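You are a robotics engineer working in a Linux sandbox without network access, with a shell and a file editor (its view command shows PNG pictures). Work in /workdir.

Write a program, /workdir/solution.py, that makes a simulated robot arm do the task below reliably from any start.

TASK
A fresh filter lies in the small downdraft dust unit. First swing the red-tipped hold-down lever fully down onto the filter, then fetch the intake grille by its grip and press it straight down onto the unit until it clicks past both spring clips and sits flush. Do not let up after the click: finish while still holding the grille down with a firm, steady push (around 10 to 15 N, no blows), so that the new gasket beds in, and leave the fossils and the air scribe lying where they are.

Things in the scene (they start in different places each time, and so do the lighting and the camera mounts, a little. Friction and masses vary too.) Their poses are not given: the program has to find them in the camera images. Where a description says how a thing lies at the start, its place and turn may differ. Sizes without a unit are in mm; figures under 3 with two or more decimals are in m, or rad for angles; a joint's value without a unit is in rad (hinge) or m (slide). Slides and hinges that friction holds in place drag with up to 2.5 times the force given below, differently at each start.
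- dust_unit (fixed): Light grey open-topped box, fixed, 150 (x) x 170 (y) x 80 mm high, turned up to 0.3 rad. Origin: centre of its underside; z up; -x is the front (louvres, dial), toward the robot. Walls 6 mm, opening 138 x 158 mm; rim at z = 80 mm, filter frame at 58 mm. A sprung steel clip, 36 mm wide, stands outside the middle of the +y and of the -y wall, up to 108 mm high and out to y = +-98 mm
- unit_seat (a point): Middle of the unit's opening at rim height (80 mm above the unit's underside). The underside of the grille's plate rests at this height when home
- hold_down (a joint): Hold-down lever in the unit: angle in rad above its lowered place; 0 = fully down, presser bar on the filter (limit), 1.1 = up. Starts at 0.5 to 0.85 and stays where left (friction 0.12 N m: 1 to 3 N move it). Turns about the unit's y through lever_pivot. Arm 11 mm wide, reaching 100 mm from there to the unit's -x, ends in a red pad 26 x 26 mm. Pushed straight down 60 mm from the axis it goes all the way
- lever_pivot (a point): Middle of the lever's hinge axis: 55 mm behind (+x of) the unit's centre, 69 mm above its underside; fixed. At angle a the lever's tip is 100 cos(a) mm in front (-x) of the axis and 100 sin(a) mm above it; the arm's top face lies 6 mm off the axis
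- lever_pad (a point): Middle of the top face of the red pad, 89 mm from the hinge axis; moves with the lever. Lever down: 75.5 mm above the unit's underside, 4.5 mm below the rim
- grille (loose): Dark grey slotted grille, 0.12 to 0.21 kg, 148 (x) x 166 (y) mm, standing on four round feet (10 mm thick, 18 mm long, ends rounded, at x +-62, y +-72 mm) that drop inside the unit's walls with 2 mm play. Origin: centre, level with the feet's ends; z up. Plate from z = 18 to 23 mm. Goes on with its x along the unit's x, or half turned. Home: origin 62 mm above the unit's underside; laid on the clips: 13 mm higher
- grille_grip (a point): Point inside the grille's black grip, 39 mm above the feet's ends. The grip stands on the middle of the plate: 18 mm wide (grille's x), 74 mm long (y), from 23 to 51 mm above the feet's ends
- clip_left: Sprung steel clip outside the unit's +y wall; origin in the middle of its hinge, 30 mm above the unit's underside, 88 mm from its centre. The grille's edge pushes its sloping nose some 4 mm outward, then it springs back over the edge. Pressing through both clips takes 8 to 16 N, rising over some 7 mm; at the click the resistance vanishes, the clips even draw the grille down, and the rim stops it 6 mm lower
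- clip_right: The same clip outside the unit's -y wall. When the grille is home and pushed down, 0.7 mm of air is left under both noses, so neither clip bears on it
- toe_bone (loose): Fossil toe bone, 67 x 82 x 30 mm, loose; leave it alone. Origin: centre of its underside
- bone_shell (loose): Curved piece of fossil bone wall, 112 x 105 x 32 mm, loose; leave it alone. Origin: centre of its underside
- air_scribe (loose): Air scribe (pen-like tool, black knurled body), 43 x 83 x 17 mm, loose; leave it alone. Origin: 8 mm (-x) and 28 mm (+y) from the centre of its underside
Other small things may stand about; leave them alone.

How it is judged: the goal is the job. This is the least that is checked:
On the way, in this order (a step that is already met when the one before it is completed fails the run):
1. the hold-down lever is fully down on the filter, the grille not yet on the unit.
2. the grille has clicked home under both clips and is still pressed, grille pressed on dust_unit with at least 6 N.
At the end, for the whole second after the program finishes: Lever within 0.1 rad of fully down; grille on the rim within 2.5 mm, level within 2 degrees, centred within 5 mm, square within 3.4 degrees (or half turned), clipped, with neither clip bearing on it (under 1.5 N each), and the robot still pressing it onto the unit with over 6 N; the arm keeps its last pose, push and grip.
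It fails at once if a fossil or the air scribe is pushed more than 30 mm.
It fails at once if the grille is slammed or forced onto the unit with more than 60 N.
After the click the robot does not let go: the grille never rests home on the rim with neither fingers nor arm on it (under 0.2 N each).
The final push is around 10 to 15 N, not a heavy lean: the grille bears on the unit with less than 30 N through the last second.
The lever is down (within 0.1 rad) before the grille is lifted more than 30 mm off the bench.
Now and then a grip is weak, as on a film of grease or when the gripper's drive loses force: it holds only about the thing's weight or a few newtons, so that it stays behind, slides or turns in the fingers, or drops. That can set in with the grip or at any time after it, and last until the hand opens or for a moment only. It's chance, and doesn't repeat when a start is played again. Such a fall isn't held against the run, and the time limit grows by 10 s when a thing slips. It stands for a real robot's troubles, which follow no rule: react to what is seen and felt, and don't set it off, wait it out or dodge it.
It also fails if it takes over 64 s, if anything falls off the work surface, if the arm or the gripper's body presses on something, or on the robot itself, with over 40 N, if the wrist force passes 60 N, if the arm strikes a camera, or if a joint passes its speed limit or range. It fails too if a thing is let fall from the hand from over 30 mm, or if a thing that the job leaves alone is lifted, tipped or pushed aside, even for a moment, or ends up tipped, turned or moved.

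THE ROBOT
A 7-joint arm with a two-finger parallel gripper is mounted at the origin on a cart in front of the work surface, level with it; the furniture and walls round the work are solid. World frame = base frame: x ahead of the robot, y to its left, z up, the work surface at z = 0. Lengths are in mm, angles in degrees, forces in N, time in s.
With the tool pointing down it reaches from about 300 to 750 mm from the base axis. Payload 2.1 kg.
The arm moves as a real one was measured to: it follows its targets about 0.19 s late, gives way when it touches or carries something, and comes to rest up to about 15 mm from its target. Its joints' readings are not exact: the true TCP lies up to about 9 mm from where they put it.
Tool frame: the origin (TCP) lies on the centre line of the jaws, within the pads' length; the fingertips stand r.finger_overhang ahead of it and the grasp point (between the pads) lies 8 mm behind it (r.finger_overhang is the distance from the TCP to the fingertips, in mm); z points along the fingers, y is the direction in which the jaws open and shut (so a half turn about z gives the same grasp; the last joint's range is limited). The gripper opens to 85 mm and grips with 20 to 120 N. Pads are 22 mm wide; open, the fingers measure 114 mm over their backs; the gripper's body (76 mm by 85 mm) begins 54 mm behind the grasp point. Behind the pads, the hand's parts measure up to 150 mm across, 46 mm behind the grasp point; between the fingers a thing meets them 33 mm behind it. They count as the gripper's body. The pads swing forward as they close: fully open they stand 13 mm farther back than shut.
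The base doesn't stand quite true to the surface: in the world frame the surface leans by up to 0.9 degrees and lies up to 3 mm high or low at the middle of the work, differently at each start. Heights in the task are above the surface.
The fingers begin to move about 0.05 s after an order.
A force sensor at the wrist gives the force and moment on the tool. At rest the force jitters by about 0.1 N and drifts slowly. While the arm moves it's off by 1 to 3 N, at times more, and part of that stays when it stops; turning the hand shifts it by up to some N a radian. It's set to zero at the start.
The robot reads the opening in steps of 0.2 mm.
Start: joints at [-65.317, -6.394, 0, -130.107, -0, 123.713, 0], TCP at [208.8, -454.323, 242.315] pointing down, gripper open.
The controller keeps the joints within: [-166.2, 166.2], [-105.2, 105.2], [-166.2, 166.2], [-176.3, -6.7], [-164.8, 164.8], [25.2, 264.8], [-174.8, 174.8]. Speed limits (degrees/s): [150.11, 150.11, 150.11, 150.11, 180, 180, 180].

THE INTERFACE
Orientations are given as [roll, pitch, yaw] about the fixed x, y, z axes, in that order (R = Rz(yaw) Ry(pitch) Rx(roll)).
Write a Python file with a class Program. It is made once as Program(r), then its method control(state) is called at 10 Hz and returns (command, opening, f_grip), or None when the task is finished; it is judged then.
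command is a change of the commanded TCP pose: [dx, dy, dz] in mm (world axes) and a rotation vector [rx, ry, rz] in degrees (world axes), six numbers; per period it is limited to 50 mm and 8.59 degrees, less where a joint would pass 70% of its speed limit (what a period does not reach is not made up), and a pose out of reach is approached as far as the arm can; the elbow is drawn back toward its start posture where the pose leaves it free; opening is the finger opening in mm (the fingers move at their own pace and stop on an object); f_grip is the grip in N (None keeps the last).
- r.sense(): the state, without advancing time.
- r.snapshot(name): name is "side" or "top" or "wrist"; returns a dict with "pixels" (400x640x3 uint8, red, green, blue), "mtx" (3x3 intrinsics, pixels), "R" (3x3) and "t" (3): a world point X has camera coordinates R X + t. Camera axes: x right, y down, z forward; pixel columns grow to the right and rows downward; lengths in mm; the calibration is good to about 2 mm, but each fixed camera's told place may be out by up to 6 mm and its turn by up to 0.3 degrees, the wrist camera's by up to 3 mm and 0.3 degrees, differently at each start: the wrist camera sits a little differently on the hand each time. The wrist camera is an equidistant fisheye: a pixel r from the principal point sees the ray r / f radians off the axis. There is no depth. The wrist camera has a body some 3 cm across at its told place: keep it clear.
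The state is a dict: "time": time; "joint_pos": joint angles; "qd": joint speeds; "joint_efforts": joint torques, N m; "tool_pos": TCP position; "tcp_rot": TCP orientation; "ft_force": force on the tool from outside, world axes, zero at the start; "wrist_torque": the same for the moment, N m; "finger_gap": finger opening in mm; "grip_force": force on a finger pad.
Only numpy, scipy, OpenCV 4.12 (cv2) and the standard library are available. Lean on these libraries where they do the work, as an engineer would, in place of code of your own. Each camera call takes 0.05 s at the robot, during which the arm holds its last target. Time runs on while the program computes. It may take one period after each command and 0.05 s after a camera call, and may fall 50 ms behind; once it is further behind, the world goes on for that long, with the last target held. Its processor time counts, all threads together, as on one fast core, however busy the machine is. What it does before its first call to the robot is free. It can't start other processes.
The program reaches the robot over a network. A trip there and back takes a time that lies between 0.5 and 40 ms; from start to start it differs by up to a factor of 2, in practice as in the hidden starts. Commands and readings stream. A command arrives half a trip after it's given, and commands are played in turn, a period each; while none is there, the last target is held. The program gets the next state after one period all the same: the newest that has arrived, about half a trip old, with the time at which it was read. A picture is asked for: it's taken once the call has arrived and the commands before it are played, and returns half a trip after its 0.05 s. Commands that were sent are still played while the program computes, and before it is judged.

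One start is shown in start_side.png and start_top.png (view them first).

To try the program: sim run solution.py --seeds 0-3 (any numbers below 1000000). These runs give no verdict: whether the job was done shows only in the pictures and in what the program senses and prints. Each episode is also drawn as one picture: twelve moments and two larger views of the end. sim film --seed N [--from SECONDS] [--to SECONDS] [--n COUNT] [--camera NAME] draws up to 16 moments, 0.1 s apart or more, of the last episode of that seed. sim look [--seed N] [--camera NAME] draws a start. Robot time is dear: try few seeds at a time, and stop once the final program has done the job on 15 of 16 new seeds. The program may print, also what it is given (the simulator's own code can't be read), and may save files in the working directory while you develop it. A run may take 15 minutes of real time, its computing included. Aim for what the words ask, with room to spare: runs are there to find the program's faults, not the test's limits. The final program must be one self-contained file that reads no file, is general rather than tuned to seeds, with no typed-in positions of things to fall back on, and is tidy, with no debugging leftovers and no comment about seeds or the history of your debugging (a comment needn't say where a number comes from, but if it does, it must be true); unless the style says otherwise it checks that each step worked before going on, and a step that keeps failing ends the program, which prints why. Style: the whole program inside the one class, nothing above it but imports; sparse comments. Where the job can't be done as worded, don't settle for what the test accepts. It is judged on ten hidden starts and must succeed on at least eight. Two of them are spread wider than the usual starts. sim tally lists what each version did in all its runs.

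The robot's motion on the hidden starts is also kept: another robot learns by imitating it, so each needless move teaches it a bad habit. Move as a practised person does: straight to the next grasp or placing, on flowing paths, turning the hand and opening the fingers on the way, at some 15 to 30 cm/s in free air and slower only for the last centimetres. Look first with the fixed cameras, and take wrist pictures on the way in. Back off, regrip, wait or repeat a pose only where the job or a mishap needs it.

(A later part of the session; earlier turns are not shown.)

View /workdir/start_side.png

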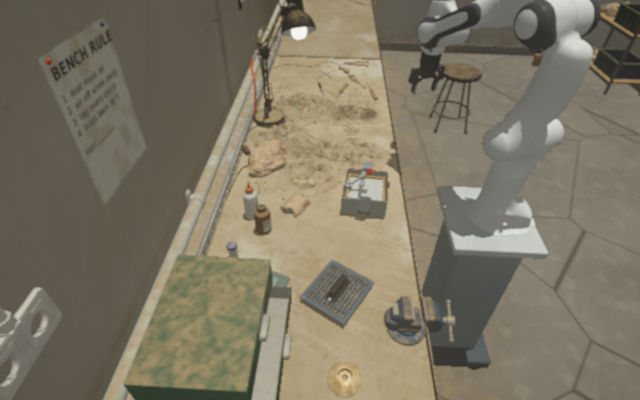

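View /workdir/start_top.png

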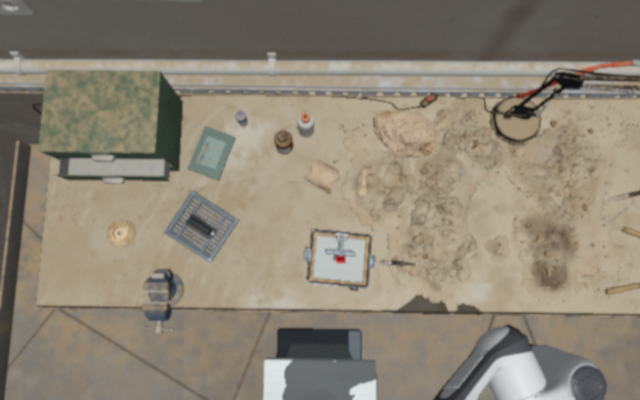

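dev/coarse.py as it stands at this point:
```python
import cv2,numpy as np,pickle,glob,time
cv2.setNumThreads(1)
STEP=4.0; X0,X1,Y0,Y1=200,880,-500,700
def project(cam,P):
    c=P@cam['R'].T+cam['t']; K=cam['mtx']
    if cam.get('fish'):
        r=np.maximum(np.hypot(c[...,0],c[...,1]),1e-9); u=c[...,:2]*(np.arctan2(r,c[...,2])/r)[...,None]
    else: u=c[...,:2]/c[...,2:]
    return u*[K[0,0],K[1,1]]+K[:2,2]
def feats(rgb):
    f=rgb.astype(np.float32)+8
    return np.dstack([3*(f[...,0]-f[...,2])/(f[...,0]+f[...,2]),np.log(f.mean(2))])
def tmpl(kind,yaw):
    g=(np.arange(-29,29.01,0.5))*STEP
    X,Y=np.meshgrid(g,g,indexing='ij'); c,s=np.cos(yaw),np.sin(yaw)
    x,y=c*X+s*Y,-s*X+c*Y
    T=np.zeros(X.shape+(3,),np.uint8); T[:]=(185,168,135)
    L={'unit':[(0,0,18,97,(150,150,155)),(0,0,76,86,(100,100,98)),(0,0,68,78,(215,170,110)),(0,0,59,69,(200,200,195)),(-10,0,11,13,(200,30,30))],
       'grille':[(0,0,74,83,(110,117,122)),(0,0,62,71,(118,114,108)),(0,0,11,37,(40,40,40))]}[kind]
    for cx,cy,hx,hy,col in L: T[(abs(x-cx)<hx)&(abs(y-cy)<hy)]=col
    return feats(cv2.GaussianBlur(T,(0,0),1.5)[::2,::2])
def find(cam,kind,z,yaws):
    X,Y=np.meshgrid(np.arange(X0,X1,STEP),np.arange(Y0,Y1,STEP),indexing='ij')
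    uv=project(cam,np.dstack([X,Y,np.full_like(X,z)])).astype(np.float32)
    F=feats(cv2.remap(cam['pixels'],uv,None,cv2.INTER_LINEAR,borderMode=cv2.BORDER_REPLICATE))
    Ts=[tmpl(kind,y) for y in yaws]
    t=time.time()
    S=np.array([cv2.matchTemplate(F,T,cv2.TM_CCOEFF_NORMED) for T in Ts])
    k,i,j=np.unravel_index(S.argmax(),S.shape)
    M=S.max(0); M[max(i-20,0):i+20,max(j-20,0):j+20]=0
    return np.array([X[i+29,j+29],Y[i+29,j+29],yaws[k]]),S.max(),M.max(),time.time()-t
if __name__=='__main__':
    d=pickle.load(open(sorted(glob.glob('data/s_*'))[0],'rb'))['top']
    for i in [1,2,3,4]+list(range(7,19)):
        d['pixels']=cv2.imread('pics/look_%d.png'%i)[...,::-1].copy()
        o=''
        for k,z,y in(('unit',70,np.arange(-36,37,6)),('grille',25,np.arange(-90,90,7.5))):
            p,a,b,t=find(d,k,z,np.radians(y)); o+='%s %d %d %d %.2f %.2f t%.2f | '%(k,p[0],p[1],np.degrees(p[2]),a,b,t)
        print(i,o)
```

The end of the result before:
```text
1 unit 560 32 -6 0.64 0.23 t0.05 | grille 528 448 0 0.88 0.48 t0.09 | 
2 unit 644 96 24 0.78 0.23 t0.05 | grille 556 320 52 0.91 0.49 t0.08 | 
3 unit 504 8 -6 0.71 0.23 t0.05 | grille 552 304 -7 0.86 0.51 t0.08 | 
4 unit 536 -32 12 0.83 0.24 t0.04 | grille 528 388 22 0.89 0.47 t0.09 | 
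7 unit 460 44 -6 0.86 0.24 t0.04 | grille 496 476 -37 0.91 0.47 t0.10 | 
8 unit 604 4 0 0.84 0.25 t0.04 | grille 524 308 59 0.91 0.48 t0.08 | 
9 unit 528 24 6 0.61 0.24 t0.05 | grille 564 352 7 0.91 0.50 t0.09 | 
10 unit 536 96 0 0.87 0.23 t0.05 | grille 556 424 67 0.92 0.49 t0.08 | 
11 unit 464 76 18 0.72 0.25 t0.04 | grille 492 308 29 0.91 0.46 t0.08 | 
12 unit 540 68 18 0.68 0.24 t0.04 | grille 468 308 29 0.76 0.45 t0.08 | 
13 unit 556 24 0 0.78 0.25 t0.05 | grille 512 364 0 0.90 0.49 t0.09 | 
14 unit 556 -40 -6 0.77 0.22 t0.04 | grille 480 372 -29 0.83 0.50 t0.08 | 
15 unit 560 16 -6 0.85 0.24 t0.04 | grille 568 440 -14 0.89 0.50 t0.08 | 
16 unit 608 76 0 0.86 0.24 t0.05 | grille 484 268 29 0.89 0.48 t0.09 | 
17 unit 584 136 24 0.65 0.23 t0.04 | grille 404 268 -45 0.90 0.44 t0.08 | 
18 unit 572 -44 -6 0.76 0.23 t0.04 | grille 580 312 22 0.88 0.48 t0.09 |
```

```bash
cd /workdir; python3 - <<'E'
src=open('dev/coarse.py').read().split("if __name__")[0]
src+='''
from scipy.spatial.transform import Rotation as Rot
class Program:
    def __init__(s,r):
        s.r=r; s.log=[]; s.pics=[]; s.gen=s.run(); s.open=85
    def snap(s,n):
        d=s.r.snapshot(n); d['name']=n; d['st']=s.r.sense(); d['fish']=n=='wrist'; s.pics.append(d); return d
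    def control(s,st):
        s.st=st
        try: c=next(s.gen)
        except StopIteration:
            pickle.dump((s.log,s.pics),open('/workdir/data/e_%d.pkl'%time.time_ns(),'wb')); return None
        s.log.append((st,s.ref.copy())); return c,s.open,40
    def go(s,p,T,hold=0,pic=()):
        a=s.ref.copy(); n=int(T*10)
        for i in range(1,n+1+hold):
            u=min(i/n,1); u=u*u*(3-2*u); q=a+(np.array(p,float)-a)*u; d=q-s.ref; s.ref=q
            yield [d[0],d[1],d[2],0,0,d[3]]
            if i in pic: s.snap('wrist')
    def run(s):
        top=s.snap('top'); s.snap('side')
        u=find(top,'unit',70,np.radians(np.arange(-36,37,3)))[0]; g=find(top,'grille',25,np.radians(np.arange(-90,90,4)))[0]
        u[2]=np.degrees(u[2]); g[2]=np.degrees(g[2]); print(u,g)
        s.ref=np.array([208.8,-454.323,242.315,-65.317]); s.open=0
        yield from s.go([u[0],u[1],240,u[2]-90],2.6,8,(18,22,26,34))
        yield from s.go([u[0],u[1],180,u[2]-90],.8,8,(16,))
        yield from s.go([u[0],u[1],185,u[2]-90],.3,6)
        yield from s.go([u[0]+4,u[1],185,u[2]-90],.3,6)
        yield from s.go([u[0]+4,u[1]+4,185,u[2]-90],.3,6)
        s.open=50
        yield from s.go([g[0],g[1],185,g[2]-90],1.8,5,(14,18,23))
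        yield from s.go([g[0],g[1],100,g[2]-90],.8,6,(14,))
        print(s.st['tool_pos'],s.st['joint_pos'])
        e=np.array([g[0],g[1],100])-s.st['tool_pos']
        yield from s.go([g[0]+e[0],g[1]+e[1],44+e[2],g[2]-90],.8,6,(14,))
        s.open=0
        yield from s.go(s.ref,.1,8,(8,))
        yield from s.go(s.ref+[0,0,130,0],1,5,(15,))
        yield from s.go([u[0],u[1],200,u[2]-90],1.8,6,(12,16,24))
        s.snap('top'); s.snap('side')
'''
open('dev/explore.py','w').write(src)
E
sim run dev/explore.py --seeds 2
cat > dev/v.py <<'E'
import cv2,numpy as np,pickle,glob,sys
log,pics=pickle.load(open(sorted(glob.glob('data/e_*'))[-1],'rb'))
I=[p['pixels'][...,::-1] for p in pics if p['name']=='wrist']
while len(I)%3: I.append(I[0]*0)
cv2.imwrite('dev/a.png',np.vstack([np.hstack(I[i:i+3]) for i in range(0,len(I),3)]))
np.set_printoptions(precision=1,suppress=True,linewidth=200)
for st,ref in log: print('%.2f'%st['time'],ref,st['tool_pos']-ref[:3],st['tcp_rot'],st['ft_force'],st['wrist_torque'].round(2).tolist(),'%.1f %.0f'%(st['finger_gap'],st['grip_force']))
E
python3 dev/v.py
```

View /workdir/dev/a.png

```text
seed 2: ran (20.28 s, 0.36 s of it while the program computed)
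  peaks (forces smoothed over 0.04 s; joint_speed as a share of its limit): {'wrist_N': 2.71, 'joint_speed': 0.29}
  printed:
    [488.   0.  -6.] [544. 300.  -6.]
    [540.36270332 297.23477954  94.32080405] [  23.09936674   25.1716892     5.95647344 -110.91307282   -3.13287004
      134.65056876  126.56785339]
seed 2 drawn, picture: /workdir/pics/film_3_2.png
1 run
0.00 [ 210.  -452.4  242.3  -65.4] [-1.3 -1.7 -1.2] [180.    0.1 -65.3] [0. 0. 0.] [0.0, 0.0, -0.0] 85.5 0
0.57 [ 213.5 -446.7  242.3  -65.8] [-4.8 -7.4 -1.2] [180.    0.1 -65.3] [ 0.1 -0.1 -0.1] [0.0, -0.01, 0.0] 79.9 0
0.67 [ 219.1 -437.6  242.2  -66.4] [-10.4 -16.5  -1.2] [180.    0.1 -65.3] [-0.   0.1  0.1] [-0.02, 0.0, -0.0] 66.2 0
0.77 [ 226.6 -425.4  242.2  -67.3] [-17.3 -27.7  -1.8] [180.    0.2 -65.3] [-0.4 -0.8 -0. ] [-0.03, 0.04, 0.0] 51.5 0
0.87 [ 235.8 -410.4  242.1  -68.3] [-23.3 -39.1  -3.6] [179.9   0.5 -65.6] [-0.1 -1.1  0.2] [-0.06, 0.04, -0.0] 36.2 0
0.97 [ 246.5 -392.9  242.   -69.5] [-27.7 -49.2  -5.6] [179.8   0.8 -66.2] [-0.9 -0.7  1.3] [-0.07, 0.03, 0.0] 20.3 0
1.07 [ 258.6 -373.3  241.9  -70.8] [-30.8 -57.5  -6.7] [179.7   1.  -66.9] [-0.2 -1.4  0.5] [-0.07, 0.0, -0.0] 4.6 0
1.17 [ 271.8 -351.8  241.8  -72.2] [-33.  -64.1  -6.8] [179.5   1.1 -67.8] [-0.6 -1.1  0. ] [-0.06, 0.0, 0.01] 0.0 0
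1.27 [ 286.  -328.7  241.7  -73.8] [-34.7 -69.1  -6.1] [179.5   1.1 -68.8] [-1.7 -1.5  0.2] [-0.05, -0.02, -0.0] 0.0 0
1.37 [ 300.9 -304.4  241.6  -75.4] [-36.1 -73.   -5.3] [179.4   1.  -70.1] [-0.6 -1.2 -1.8] [-0.05, -0.03, 0.01] 0.0 0
1.47 [ 316.4 -279.2  241.4  -77.1] [-37.4 -75.7  -4.6] [179.4   1.  -71.5] [ 0.5  0.1 -1.6] [-0.04, -0.03, 0.0] 0.0 0
1.57 [ 332.3 -253.3  241.3  -78.9] [-38.3 -77.5  -4.2] [179.4   0.9 -73. ] [-0.8  0.5 -0.1] [-0.03, -0.03, 0.01] 0.0 0
1.67 [ 348.4 -227.2  241.2  -80.7] [-39.  -78.5  -3.9] [179.4   0.8 -74.6] [-1.   0.4 -0.8] [-0.02, -0.03, -0.0] 0.0 0
1.77 [ 364.5 -201.   241.   -82.4] [-39.4 -78.5  -3.7] [179.4   0.6 -76.3] [ 0.8 -1.5 -0.7] [-0.02, -0.04, -0.01] 0.0 0
1.87 [ 380.4 -175.2  240.9  -84.2] [-39.5 -77.7  -3.6] [179.4   0.5 -78. ] [ 0.3 -0.6  0. ] [-0.01, -0.04, 0.0] 0.0 0
1.97 [ 395.9 -149.9  240.8  -85.9] [-39.4 -76.1  -3.5] [179.4   0.3 -79.7] [0.1 0.8 0.1] [-0.02, -0.05, 0.01] 0.0 0
2.07 [ 410.8 -125.6  240.6  -87.5] [-39.1 -73.7  -3.4] [179.4   0.2 -81.5] [ 1.6 -0.9 -0.7] [-0.03, -0.1, 0.0] 0.0 0
2.17 [ 425.  -102.6  240.5  -89.1] [-40.1 -70.   -4.4] [179.3   0.1 -83.2] [-0.3  1.   0.1] [0.01, -0.07, 0.0] 0.0 0
2.27 [438.2 -81.1 240.4 -90.5] [-41.7 -65.8  -4.9] [179.1  -0.2 -84.9] [ 1.2 -0.3 -0.7] [0.02, -0.06, 0.0] 0.0 0
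2.42 [450.3 -61.4 240.3 -91.9] [-37.6 -51.5  -3.1] [179.2  -0.8 -87.1] [-0.9  1.8  0.3] [0.09, -0.08, 0.0] 0.0 0
2.52 [461.  -43.9 240.2 -93. ] [-39.6 -52.3  -1.9] [179.4  -1.  -88.4] [-0.2 -0.6  0.9] [0.01, -0.03, 0.01] 0.0 0
2.62 [470.2 -29.  240.1 -94. ] [-39.  -50.4  -1.1] [179.5  -0.9 -89.9] [-0.5  0.3  0.3] [-0.01, -0.04, 0.0] 0.0 0
2.72 [477.7 -16.8 240.1 -94.9] [-35.7 -44.   -1. ] [179.6  -0.6 -91.3] [-0.5  0.8 -1.4] [0.0, -0.04, 0.01] 0.0 0
2.88 [483.3  -7.7 240.  -95.5] [-26.3 -26.1  -1.4] [179.6   0.1 -92.9] [-0.2  1.2 -0.2] [0.08, -0.08, 0.0] 0.0 0
2.98 [486.8  -2.  240.  -95.9] [-23.5 -21.6  -1.9] [179.5   0.2 -93.7] [ 0.2 -0.4  0.2] [0.0, -0.06, 0.0] 0.0 0
3.08 [488.   0. 240. -96.] [-18.8 -15.3  -2.2] [179.4   0.3 -94.5] [-0.1 -0.1 -0.2] [-0.03, -0.06, -0.0] 0.0 0
3.17 [488.   0. 240. -96.] [-13.6  -7.4  -2.4] [179.4   0.3 -95. ] [ 0.3 -0.4  0.2] [-0.01, -0.07, 0.0] 0.0 0
3.33 [488.   0. 240. -96.] [-8.7  0.8 -3.2] [179.3   0.3 -95.4] [ 0.4 -0.1  0.1] [0.03, -0.08, 0.0] 0.0 0
3.42 [488.   0. 240. -96.] [-7.5  2.2 -3.5] [179.2   0.4 -95.5] [0.1 0.  0.1] [-0.0, -0.07, 0.0] 0.0 0
3.52 [488.   0. 240. -96.] [-7.1  1.5 -3.5] [179.2   0.4 -95.6] [ 0.2 -0.1  0.1] [-0.02, -0.07, 0.01] 0.0 0
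3.62 [488.   0. 240. -96.] [-7.   0.5 -3.4] [179.2   0.4 -95.7] [-0.  -0.6  0.1] [-0.03, -0.07, 0.01] 0.0 0
3.73 [488.   0. 240. -96.] [-7.1  0.  -3.3] [179.2   0.4 -95.7] [-0.2 -0.3  0.2] [-0.04, -0.06, -0.01] 0.0 0
3.83 [488.   0. 240. -96.] [-7.1  0.1 -3.2] [179.2   0.4 -95.7] [-0.  -0.2  0.2] [-0.02, -0.06, 0.01] 0.0 0
3.92 [488.   0. 240. -96.] [-7.1  0.3 -3.1] [179.2   0.4 -95.7] [ 0.  -0.   0.2] [-0.04, -0.06, 0.0] 0.0 0
4.03 [488.    0.  237.4 -96. ] [-7.1  0.5 -0.5] [179.2   0.4 -95.7] [-0.  -0.2  0. ] [-0.03, -0.05, 0.0] 0.0 0
4.18 [488.    0.  230.6 -96. ] [-7.2  0.6  6.3] [179.2   0.4 -95.7] [-0.2 -0.1  0.3] [-0.03, -0.06, 0.01] 0.0 0
4.28 [488.   0. 221. -96.] [-7.3  0.6 15.4] [179.1   0.4 -95.7] [0.1 0.  0.4] [-0.04, -0.04, -0.0] 0.0 0
4.38 [488.   0. 210. -96.] [-6.6  0.6 24.8] [179.1   0.4 -95.7] [-0.6 -0.2  0.4] [-0.02, -0.04, 0.0] 0.0 0
4.48 [488.   0. 199. -96.] [-5.   0.7 31.1] [179.2   0.5 -95.7] [-0.6  0.4  1.3] [-0.03, -0.06, 0.01] 0.0 0
4.58 [488.    0.  189.4 -96. ] [-4.   0.6 32.1] [179.2   0.5 -95.7] [-0.2 -0.1  0.5] [-0.03, -0.07, 0.0] 0.0 0
4.68 [488.    0.  182.6 -96. ] [-3.7  0.6 27.5] [179.1   0.5 -95.7] [-0.3 -0.4  1.2] [-0.03, -0.07, 0.0] 0.0 0
4.78 [488.   0. 180. -96.] [-3.8  0.6 18.2] [179.    0.6 -95.7] [ 0.2  0.1 -0.2] [-0.03, -0.07, 0.01] 0.0 0
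4.88 [488.   0. 180. -96.] [-4.   0.6  7.8] [178.9   0.6 -95.7] [ 0.6 -0.6  0.1] [-0.03, -0.06, 0.0] 0.0 0
4.98 [488.   0. 180. -96.] [-4.1  0.8  0.6] [178.7   0.7 -95.7] [-0.3 -0.5 -1.7] [-0.03, -0.08, 0.0] 0.0 0
5.08 [488.   0. 180. -96.] [-3.9  0.9 -2.6] [178.6   0.7 -95.7] [ 0.1 -0.2 -0.8] [-0.03, -0.07, 0.01] 0.0 0
5.18 [488.   0. 180. -96.] [-3.7  0.9 -3. ] [178.7   0.7 -95.7] [-0.  -0.3  0.1] [-0.04, -0.07, 0.01] 0.0 0
5.28 [488.   0. 180. -96.] [-3.5  1.  -2.9] [178.7   0.7 -95.7] [-0.1 -0.2  0.1] [-0.03, -0.07, 0.01] 0.0 0
5.38 [488.   0. 180. -96.] [-3.5  1.2 -2.8] [178.7   0.7 -95.7] [-0.1 -0.1 -0. ] [-0.03, -0.07, 0.01] 0.0 0
5.48 [488.   0. 180. -96.] [-3.4  1.2 -2.7] [178.7   0.7 -95.7] [-0.2  0.   0. ] [-0.03, -0.07, 0.0] 0.0 0
5.58 [488.   0. 180. -96.] [-3.4  1.2 -2.7] [178.7   0.7 -95.7] [-0.3 -0.   0.3] [-0.03, -0.07, 0.0] 0.0 0
5.68 [488.    0.  181.3 -96. ] [-3.4  1.1 -3.9] [178.7   0.7 -95.7] [-0.1 -0.3  0.1] [-0.03, -0.07, -0.01] 0.0 0
5.83 [488.    0.  183.7 -96. ] [-3.4  1.1 -6.3] [178.7   0.7 -95.7] [-0.1 -0.1  0.2] [-0.05, -0.07, -0.0] 0.0 0
5.93 [488.   0. 185. -96.] [-3.4  1.2 -7.5] [178.7   0.7 -95.7] [-0.2 -0.2  0.1] [-0.03, -0.07, 0.0] 0.0 0
6.03 [488.   0. 185. -96.] [-3.4  1.2 -7.5] [178.7   0.7 -95.7] [-0.2 -0.   0.3] [-0.03, -0.07, 0.0] 0.0 0
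6.13 [488.   0. 185. -96.] [-3.4  1.2 -7.5] [178.8   0.7 -95.7] [-0.1 -0.1  0.1] [-0.04, -0.07, 0.01] 0.0 0
6.23 [488.   0. 185. -96.] [-3.4  1.3 -7.4] [178.8   0.7 -95.7] [-0.1 -0.2  0.1] [-0.05, -0.06, -0.0] 0.0 0
6.33 [488.   0. 185. -96.] [-3.3  1.3 -7.4] [178.8   0.7 -95.7] [-0.  -0.2  0.1] [-0.05, -0.07, 0.0] 0.0 0
6.43 [488.   0. 185. -96.] [-3.3  1.3 -7.4] [178.8   0.7 -95.7] [-0.  -0.2  0.2] [-0.03, -0.09, 0.0] 0.0 0
6.53 [488.   0. 185. -96.] [-3.3  1.3 -7.3] [178.8   0.7 -95.7] [ 0.1 -0.2  0.1] [-0.04, -0.06, -0.01] 0.0 0
6.63 [489.   0. 185. -96.] [-4.4  1.2 -7.3] [178.8   0.7 -95.7] [-0.1 -0.2  0. ] [-0.04, -0.07, -0.0] 0.0 0
6.73 [491.   0. 185. -96.] [-6.3  1.2 -7.3] [178.8   0.7 -95.7] [-0.1 -0.2  0.1] [-0.04, -0.06, 0.01] 0.0 0
6.83 [492.   0. 185. -96.] [-7.3  1.2 -7.2] [178.8   0.7 -95.7] [-0.  -0.2  0.2] [-0.03, -0.06, 0.0] 0.0 0
6.93 [492.   0. 185. -96.] [-6.8  1.1 -6.8] [178.8   0.7 -95.7] [-0.  -0.2  0.3] [-0.03, -0.05, 0.01] 0.0 0
7.03 [492.   0. 185. -96.] [-6.   1.1 -6.1] [178.9   0.7 -95.7] [-0.1  0.   0.1] [-0.03, -0.07, -0.0] 0.0 0
7.13 [492.   0. 185. -96.] [-5.3  1.  -5.5] [179.    0.6 -95.7] [ 0.2 -0.2  0.2] [-0.04, -0.07, 0.0] 0.0 0
7.23 [492.   0. 185. -96.] [-5.1  1.  -5.2] [179.1   0.6 -95.7] [-0.1 -0.2  0.2] [-0.04, -0.07, 0.01] 0.0 0
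7.33 [492.   0. 185. -96.] [-5.1  1.  -5.2] [179.1   0.6 -95.7] [-0.2 -0.1 -0. ] [-0.03, -0.06, 0.01] 0.0 0
7.43 [492.   0. 185. -96.] [-5.1  1.  -5.2] [179.1   0.6 -95.7] [-0.2 -0.2  0.1] [-0.03, -0.07, 0.0] 0.0 0
7.53 [492.   1. 185. -96.] [-5.1 -0.  -5.2] [179.1   0.6 -95.7] [-0.1 -0.2  0.1] [-0.03, -0.07, 0.0] 0.0 0
7.63 [492.   3. 185. -96.] [-5.1 -1.9 -5.2] [179.1   0.6 -95.7] [-0.2 -0.2  0. ] [-0.05, -0.05, 0.0] 0.0 0
7.73 [492.   4. 185. -96.] [-5.1 -2.7 -5.1] [179.1   0.6 -95.7] [-0.2 -0.3 -0.1] [-0.04, -0.07, -0.0] 0.0 0
7.83 [492.   4. 185. -96.] [-5.1 -1.7 -5.1] [179.1   0.6 -95.7] [-0.3 -0.8 -0.1] [-0.04, -0.06, 0.0] 0.0 0
7.93 [492.   4. 185. -96.] [-5.1 -0.1 -5.1] [179.1   0.6 -95.7] [-0.3 -0.3 -0. ] [-0.03, -0.06, -0.0] 0.0 0
8.03 [492.   4. 185. -96.] [-5.1  1.1 -5.1] [179.1   0.6 -95.7] [-0.1 -0.   0.3] [-0.03, -0.07, -0.0] 0.0 0
8.13 [492.   4. 185. -96.] [-5.1  1.5 -5.1] [179.1   0.6 -95.7] [-0.  -0.1  0.2] [-0.03, -0.06, 0.0] 0.0 0
8.23 [492.   4. 185. -96.] [-5.1  1.4 -5.1] [179.1   0.6 -95.7] [-0.  -0.1  0.1] [-0.03, -0.06, 0.0] 0.0 0
8.33 [492.   4. 185. -96.] [-5.1  1.1 -5.1] [179.1   0.6 -95.7] [-0.1 -0.2  0. ] [-0.04, -0.07, 0.01] 0.0 0
8.43 [492.5   6.6 185.  -96. ] [-5.5 -1.7 -5.1] [179.1   0.6 -95.7] [-0.  -0.2  0.1] [-0.03, -0.06, 0.0] 0.0 0
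8.53 [493.8  14.2 185.  -96. ] [-6.9 -9.2 -5.1] [179.1   0.6 -95.7] [ 0.  -0.2  0.2] [-0.04, -0.06, 0.01] 6.0 0
8.63 [495.9  25.9 185.  -96. ] [ -8.9 -20.3  -5. ] [179.1   0.6 -95.7] [ 0.1 -0.8 -0.1] [-0.07, -0.05, 0.01] 20.7 0
8.73 [498.6  41.4 185.  -96. ] [-11.3 -32.6  -4.7] [179.1   0.6 -95.8] [ 0.8 -1.1 -0.9] [-0.09, -0.06, -0.0] 35.8 0
8.83 [501.8  59.8 185.  -96. ] [-13.7 -44.3  -3.9] [179.2   0.6 -95.8] [-0.6 -1.5  0.2] [-0.09, -0.04, 0.01] 49.5 0
8.93 [505.5  80.7 185.  -96. ] [-15.7 -54.1  -2.7] [179.4   0.6 -95.8] [-0.7 -0.6 -0.2] [-0.1, -0.04, -0.0] 50.1 0
9.03 [509.5 103.5 185.  -96. ] [-17.3 -61.2  -1.9] [179.5   0.6 -95.8] [-0.4 -0.7 -0.1] [-0.07, -0.05, 0.0] 50.1 0
9.13 [513.7 127.4 185.  -96. ] [-18.4 -65.9  -1.5] [179.7   0.6 -95.8] [ 0.2 -1.6 -1.1] [-0.06, -0.04, 0.01] 50.1 0
9.23 [518. 152. 185. -96.] [-19.1 -68.7  -1.4] [179.8   0.6 -95.7] [ 0.8  0.7 -0.8] [-0.05, -0.04, 0.0] 50.1 0
9.33 [522.3 176.6 185.  -96. ] [-19.3 -70.   -1.4] [-180.     0.7  -95.6] [ 1.  -0.4  0.2] [-0.04, -0.04, -0.0] 50.1 0
9.43 [526.5 200.5 185.  -96. ] [-19.  -69.7  -1.5] [-179.7    0.7  -95.6] [1.8 1.  1.1] [-0.04, -0.03, 0.0] 50.1 0
9.53 [530.5 223.3 185.  -96. ] [-18.3 -67.9  -1.7] [-179.5    0.8  -95.6] [ 0.8 -0.5 -0.9] [-0.04, -0.03, 0.0] 50.1 0
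9.63 [534.2 244.2 185.  -96. ] [-18.  -64.5  -1.9] [-179.5    0.9  -95.5] [-0.  -1.6 -0.9] [-0.03, -0.03, 0.01] 50.1 0
9.73 [537.4 262.6 185.  -96. ] [-17.4 -59.5  -2. ] [-179.5    0.9  -95.5] [ 0.7 -1.3 -0.4] [-0.01, -0.03, 0.0] 50.1 0
9.83 [540.1 278.1 185.  -96. ] [-16.4 -52.8  -2. ] [-179.5    1.   -95.5] [ 0.7 -0.3 -0.7] [-0.01, -0.03, 0.0] 50.1 0
9.99 [542.2 289.8 185.  -96. ] [-13.3 -35.   -2.5] [-179.7    1.   -95.5] [-0.7  1.3  1.1] [0.05, -0.04, 0.01] 50.1 0
10.09 [543.5 297.4 185.  -96. ] [-12.  -30.2  -3.3] [-179.8    1.   -95.5] [ 0.5 -0.6  0.5] [-0.03, -0.04, -0.0] 50.1 0
10.19 [544. 300. 185. -96.] [ -9.8 -21.6  -3.5] [-179.8    1.   -95.6] [-0.6 -0.8 -0.1] [-0.03, -0.06, -0.0] 50.1 0
10.29 [544. 300. 185. -96.] [ -7.7 -11.1  -3.5] [-179.9    1.1  -95.6] [ 0.5 -0.6 -0.3] [-0.01, -0.07, -0.01] 50.1 0
10.44 [544. 300. 185. -96.] [-6.  -0.7 -3.9] [180.    1.1 -95.5] [-0.1  0.4  0. ] [0.01, -0.05, 0.0] 50.1 0
10.54 [544. 300. 185. -96.] [-5.   1.1 -4.4] [179.9   1.1 -95.5] [-0.1  0.3 -0.2] [-0.0, -0.05, 0.01] 50.1 0
10.64 [544. 300. 185. -96.] [-3.9  0.3 -4.6] [179.9   1.  -95.6] [ 0.3 -0.  -0.4] [-0.04, -0.05, -0.01] 50.1 0
10.74 [544. 300. 185. -96.] [-3.  -0.9 -4.5] [-180.     0.9  -95.7] [ 0.2 -0.  -0.1] [-0.03, -0.06, 0.0] 50.1 0
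10.84 [544.  300.  181.3 -96. ] [-2.5 -1.5 -0.8] [-179.9    0.8  -95.8] [-0.1 -0.4  0. ] [-0.04, -0.05, 0.0] 50.1 0
11.00 [544.  300.  171.7 -96. ] [-2.2 -1.7  8.7] [-179.8    0.7  -95.8] [-0.  -0.2  0. ] [-0.04, -0.04, 0.02] 50.1 0
11.10 [544.  300.  158.1 -96. ] [-2.4 -1.7 21.7] [-179.8    0.6  -95.8] [-0.5 -0.   0.4] [-0.02, -0.03, 0.0] 50.1 0
11.20 [544.  300.  142.5 -96. ] [-3.  -2.2 34.4] [180.    0.4 -95.8] [0.1 0.1 1.3] [-0.02, -0.04, 0.01] 50.1 0
11.30 [544.  300.  126.9 -96. ] [-4.3 -3.1 42.8] [179.5   0.  -95.8] [-0.7 -0.1  1.1] [-0.03, -0.04, 0.0] 50.1 0
11.40 [544.  300.  113.3 -96. ] [-4.4 -3.1 44.7] [179.1  -0.1 -95.8] [-0.1 -0.9  1.4] [-0.01, -0.06, 0.01] 50.1 0
11.50 [544.  300.  103.7 -96. ] [-4.2 -2.8 38.6] [179.   -0.1 -95.8] [-0.5  0.3 -0.2] [-0.01, -0.07, -0.0] 50.1 0
11.60 [544. 300. 100. -96.] [-4.4 -2.6 25.3] [178.8  -0.1 -95.8] [-0.2 -0.4 -0.4] [-0.01, -0.09, 0.01] 50.1 0
11.70 [544. 300. 100. -96.] [-4.6 -2.6 10.2] [178.6  -0.1 -95.9] [ 0.   0.6 -0.7] [-0.01, -0.08, 0.01] 50.1 0
11.80 [544. 300. 100. -96.] [-4.6 -2.5 -0.3] [178.5  -0.2 -95.9] [-0.5 -0.2 -0.3] [-0.01, -0.1, -0.01] 50.1 0
11.90 [544. 300. 100. -96.] [-4.5 -2.5 -5. ] [178.5  -0.2 -95.9] [-0.1 -0.2 -0.2] [-0.01, -0.09, 0.0] 50.1 0
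12.00 [544. 300. 100. -96.] [-4.2 -2.5 -5.5] [178.6  -0.3 -95.9] [ 0.1 -0.2  0.6] [-0.0, -0.1, -0.01] 50.1 0
12.10 [544. 300. 100. -96.] [-3.9 -2.5 -5.5] [178.7  -0.3 -95.8] [ 0.1 -0.1 -0.1] [-0.01, -0.09, 0.0] 50.1 0
12.20 [544. 300. 100. -96.] [-3.8 -2.6 -5.6] [178.7  -0.4 -95.8] [ 0.1 -0.2  0.1] [-0.01, -0.07, -0.0] 50.1 0
12.30 [544.2 300.1  97.8 -96. ] [-3.8 -2.9 -3.5] [178.8  -0.5 -95.8] [ 0.1 -0.2  0.2] [-0.01, -0.08, 0.0] 50.1 0
12.45 [544.6 300.4  92.1 -96. ] [-4.  -3.5  2.1] [178.9  -0.6 -95.8] [ 0.1 -0.2  0.1] [-0.02, -0.08, -0.01] 50.1 0
12.55 [545.2 300.9  84.1 -96. ] [-4.4 -4.  10.1] [178.9  -0.6 -95.8] [ 0.1 -0.4  0. ] [0.0, -0.08, 0.0] 50.1 0
12.65 [545.8 301.4  74.8 -96. ] [-4.7 -4.6 19.1] [179.   -0.6 -95.8] [-0.  -0.3  0.7] [-0.01, -0.07, -0.0] 50.1 0
12.75 [546.5 301.9  65.6 -96. ] [-4.7 -4.9 25.7] [179.1  -0.6 -95.8] [ 0.6 -0.   1.2] [-0.0, -0.07, -0.0] 50.1 0
12.85 [547.1 302.3  57.5 -96. ] [-5.  -5.  27.4] [179.2  -0.6 -95.8] [0.1 1.2 1.2] [0.0, -0.06, 0.0] 50.1 0
12.95 [547.5 302.6  51.8 -96. ] [-5.3 -5.1 23.8] [179.1  -0.6 -95.8] [ 0.3 -0.8  0.6] [0.0, -0.07, 0.0] 50.1 0
13.05 [547.6 302.8  49.7 -96. ] [-5.6 -5.1 15.5] [179.1  -0.6 -95.7] [0.2 0.3 0.3] [-0.01, -0.08, -0.0] 50.1 0
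13.15 [547.6 302.8  49.7 -96. ] [-6.  -5.2  6. ] [179.   -0.7 -95.7] [ 0.8 -0.3  0.1] [-0.0, -0.07, 0.01] 50.1 0
13.25 [547.6 302.8  49.7 -96. ] [-6.4 -5.5 -0.6] [179.   -0.7 -95.7] [ 0.   0.7 -0.2] [0.0, -0.08, 0.0] 50.1 0
13.35 [547.6 302.8  49.7 -96. ] [-6.5 -5.7 -3.6] [179.   -0.8 -95.7] [ 0.  -0.1 -0.8] [-0.0, -0.07, 0.0] 50.1 0
13.45 [547.6 302.8  49.7 -96. ] [-6.3 -5.7 -3.8] [179.   -0.8 -95.7] [-0.1 -0.2  0. ] [0.01, -0.08, 0.0] 50.1 0
13.55 [547.6 302.8  49.7 -96. ] [-5.9 -5.6 -3.5] [179.1  -0.8 -95.7] [-0.1 -0.1 -0.1] [0.01, -0.08, 0.01] 50.1 0
13.65 [547.6 302.8  49.7 -96. ] [-5.6 -5.6 -3.4] [179.1  -0.8 -95.7] [ 0.  -0.2  0.2] [0.0, -0.08, -0.01] 50.1 0
13.75 [547.6 302.8  49.7 -96. ] [-5.5 -5.6 -3.4] [179.2  -0.9 -95.7] [ 0.  -0.1  0.1] [0.01, -0.07, 0.0] 50.1 0
13.90 [547.6 302.8  49.7 -96. ] [-5.5 -5.7 -3.4] [179.2  -0.9 -95.7] [ 0.2 -0.1 -0. ] [0.0, -0.06, -0.0] 44.1 0
14.00 [547.6 302.8  49.7 -96. ] [-5.6 -5.6 -3.4] [179.2  -0.9 -95.8] [ 0.  -0.2 -0.1] [-0.0, -0.07, 0.0] 29.2 0
14.10 [547.6 302.8  49.7 -96. ] [-5.1 -5.6 -3.2] [179.2  -0.9 -95.8] [-0.6 -1.   2.8] [-0.2, -0.01, -0.03] 17.0 42
14.20 [547.6 302.8  49.7 -96. ] [-4.6 -5.4 -2.8] [179.3  -0.9 -95.8] [-0.  -0.2  0. ] [-0.02, -0.14, 0.0] 17.0 41
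14.30 [547.6 302.8  49.7 -96. ] [-4.6 -5.4 -2.8] [179.3  -0.9 -95.9] [ 0.2 -0.1  0.1] [-0.02, -0.17, 0.01] 17.0 41
14.40 [547.6 302.8  49.7 -96. ] [-4.6 -5.4 -2.8] [179.3  -0.9 -95.9] [ 0.1 -0.3  0.1] [-0.02, -0.18, 0.01] 17.0 41
14.50 [547.6 302.8  49.7 -96. ] [-4.7 -5.4 -2.9] [179.3  -0.9 -95.9] [ 0.  -0.3  0.3] [-0.02, -0.17, 0.03] 17.0 41
14.60 [547.6 302.8  49.7 -96. ] [-4.7 -5.4 -2.9] [179.3  -0.9 -95.9] [ 0.  -0.2  0.4] [-0.03, -0.19, 0.03] 17.0 41
14.76 [547.6 302.8  53.3 -96. ] [-4.7 -5.3 -6.5] [179.3  -0.9 -96. ] [-0.  -0.2  0.4] [-0.03, -0.17, 0.03] 17.0 41
14.86 [547.6 302.8  63.2 -96. ] [ -4.7  -5.3 -16.4] [179.3  -0.9 -96. ] [-0.1 -0.1  0.3] [-0.02, -0.16, 0.03] 17.0 41
14.96 [547.6 302.8  77.8 -96. ] [ -4.4  -5.1 -30.8] [179.4  -0.9 -96. ] [-0.5 -0.4 -0.7] [-0.03, -0.07, 0.0] 17.0 41
15.06 [547.6 302.8  95.4 -96. ] [ -3.5  -4.5 -47.5] [179.4  -0.8 -96.1] [-0.5 -0.5 -1.9] [-0.01, -0.05, 0.0] 17.0 41
15.16 [547.6 302.8 114.7 -96. ] [ -0.8  -2.8 -62.3] [179.8  -0.5 -96.1] [-0.2  0.3 -2.6] [0.02, -0.09, 0.01] 17.0 41
15.26 [547.6 302.8 133.9 -96. ] [  1.7  -1.5 -71. ] [-179.9   -0.3  -96.2] [-1.5  0.6 -3. ] [0.01, -0.07, -0.0] 17.0 41
15.36 [547.6 302.8 151.6 -96. ] [  3.4  -0.8 -71.9] [-179.8   -0.3  -96.3] [-0.7  1.2 -1.5] [0.0, -0.07, 0.0] 17.0 41
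15.46 [547.6 302.8 166.2 -96. ] [  4.6  -0.3 -65.5] [-179.7   -0.3  -96.3] [-0.4 -0.2 -1.5] [0.0, -0.07, -0.0] 17.0 41
15.56 [547.6 302.8 176.  -96. ] [  5.   -0.2 -53.4] [-179.5   -0.3  -96.4] [-0.4  0.  -1. ] [0.0, -0.05, 0.01] 17.0 41
15.66 [547.6 302.8 179.7 -96. ] [  4.6  -0.4 -37.2] [-179.4   -0.3  -96.5] [ 0.7  0.4 -0.6] [-0.0, -0.05, -0.0] 17.0 41
15.76 [547.6 302.8 179.7 -96. ] [  3.9  -0.7 -21.7] [-179.4   -0.3  -96.5] [0.1 1.1 0.3] [0.0, -0.04, -0.0] 17.0 41
15.86 [547.6 302.8 179.7 -96. ] [  3.1  -1.1 -11.9] [-179.3   -0.3  -96.5] [ 0.1 -0.  -0.1] [-0.0, -0.03, 0.0] 17.0 41
15.96 [547.6 302.8 179.7 -96. ] [ 2.6 -1.4 -8.3] [-179.3   -0.3  -96.5] [ 0.3 -0.1 -0.6] [-0.0, -0.02, 0.0] 17.0 41
16.06 [547.6 302.8 179.7 -96. ] [ 2.2 -1.6 -8.3] [-179.4   -0.3  -96.5] [-0.1 -0.  -1.4] [-0.01, -0.03, -0.0] 17.0 41
16.16 [547.6 302.8 179.7 -96. ] [ 2.1 -1.8 -8.4] [-179.4   -0.4  -96.5] [-0.2 -0.  -1.5] [0.0, -0.04, 0.01] 17.0 41
16.26 [547.1 300.1 179.9 -96. ] [ 2.6  0.8 -8.6] [-179.4   -0.4  -96.5] [-0.  -0.1 -1.7] [0.0, -0.04, 0.0] 17.0 41
16.41 [545.6 292.4 180.4 -96. ] [ 4.1  8.4 -9.1] [-179.4   -0.4  -96.5] [-0.  -0.  -1.6] [0.01, -0.04, 0.0] 17.0 41
16.51 [543.2 280.3 181.2 -96. ] [ 6.7 20.  -9.9] [-179.4   -0.4  -96.5] [-0.  -0.  -1.4] [0.04, -0.04, 0.0] 17.0 41
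16.61 [540.1 264.6 182.2 -96. ] [ 10.5  33.4 -11.5] [-179.5   -0.5  -96.5] [-0.1  0.7 -1.5] [0.08, -0.05, -0.0] 17.0 41
16.71 [536.4 245.7 183.5 -96. ] [ 14.5  46.1 -14.2] [-179.6   -0.7  -96.4] [-0.6  0.4 -2. ] [0.1, -0.08, 0.0] 17.0 41
16.81 [532.2 224.3 184.9 -96. ] [ 17.5  56.4 -16.8] [-179.9   -1.   -96.4] [-0.1  0.3 -1.6] [0.11, -0.08, 0.0] 17.0 41
16.91 [527.6 201.  186.5 -96. ] [ 19.6  63.8 -18. ] [179.7  -1.3 -96.4] [ 0.3 -0.4  0.5] [0.11, -0.09, 0.0] 17.0 41
17.01 [522.8 176.5 188.2 -96. ] [ 21.3  68.  -17.8] [179.4  -1.6 -96.4] [ 1.7  0.1 -1.9] [0.1, -0.09, -0.0] 17.0 41
17.11 [517.8 151.4 189.8 -96. ] [ 22.3  69.8 -16.7] [179.1  -1.8 -96.4] [ 0.3  1.5 -1.9] [0.07, -0.09, -0.0] 17.0 41
17.21 [512.9 126.3 191.5 -96. ] [ 22.9  69.8 -15.5] [178.9  -1.9 -96.5] [-1.1  0.9 -2.3] [0.06, -0.11, -0.0] 17.0 41
17.31 [508.  101.8 193.2 -96. ] [ 22.8  68.4 -14.6] [178.8  -1.9 -96.5] [ 0.6  0.3 -0.5] [0.03, -0.1, -0.0] 17.0 41
17.41 [503.5  78.5 194.7 -96. ] [ 21.8  65.6 -14. ] [178.7  -1.8 -96.6] [ 0.1  1.  -1.2] [0.02, -0.1, 0.0] 17.0 41
17.51 [499.2  57.1 196.2 -96. ] [ 20.2  61.5 -13.6] [178.5  -1.7 -96.6] [ 0.1 -0.4 -2.8] [0.01, -0.11, -0.0] 17.0 41
17.67 [495.5  38.2 197.4 -96. ] [ 15.   44.5 -12. ] [178.4  -1.4 -96.8] [-1.1 -1.2 -1.8] [-0.11, -0.09, 0.02] 17.0 41
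17.77 [492.4  22.4 198.5 -96. ] [ 13.3  44.7 -11.6] [178.4  -1.2 -96.8] [-0.9 -0.8 -3. ] [0.02, -0.1, -0.01] 17.0 41
17.87 [490.   10.4 199.3 -96. ] [ 11.3  41.6 -11.4] [178.3  -1.1 -96.7] [-0.4  0.5 -1.1] [0.02, -0.09, 0.0] 17.0 41
17.97 [488.5   2.7 199.8 -96. ] [  8.9  33.3 -11. ] [178.2  -0.9 -96.8] [-0.9 -0.2 -2. ] [-0.01, -0.1, 0.01] 17.0 41
18.12 [488.   0. 200. -96.] [ 4.6 14.9 -9.7] [178.2  -0.6 -96.9] [ 0.6 -0.7 -1.5] [-0.13, -0.09, 0.0] 17.0 41
18.22 [488.   0. 200. -96.] [ 2.4  6.9 -8.9] [178.2  -0.5 -96.9] [ 0.5 -0.9 -1.5] [-0.09, -0.08, 0.01] 17.0 41
18.32 [488.   0. 200. -96.] [ 0.9  2.7 -8.4] [178.2  -0.4 -96.9] [ 0.5 -0.3 -1.4] [-0.06, -0.1, 0.0] 17.0 41
18.42 [488.   0. 200. -96.] [ 0.1  0.9 -8.2] [178.2  -0.3 -96.9] [-0.2 -0.3 -1.6] [-0.05, -0.1, 0.0] 17.0 41
18.52 [488.   0. 200. -96.] [-0.2  0.5 -8.3] [178.2  -0.3 -96.8] [ 0.   0.2 -1.8] [-0.01, -0.1, -0.01] 17.0 41
18.62 [488.   0. 200. -96.] [-0.3  0.6 -8.5] [178.2  -0.3 -96.8] [-0.2 -0.1 -1.6] [-0.02, -0.1, -0.01] 17.0 41
18.72 [488.   0. 200. -96.] [-0.3  0.7 -8.5] [178.2  -0.4 -96.8] [ 0.   0.1 -1.6] [-0.01, -0.11, -0.0] 17.0 41
```

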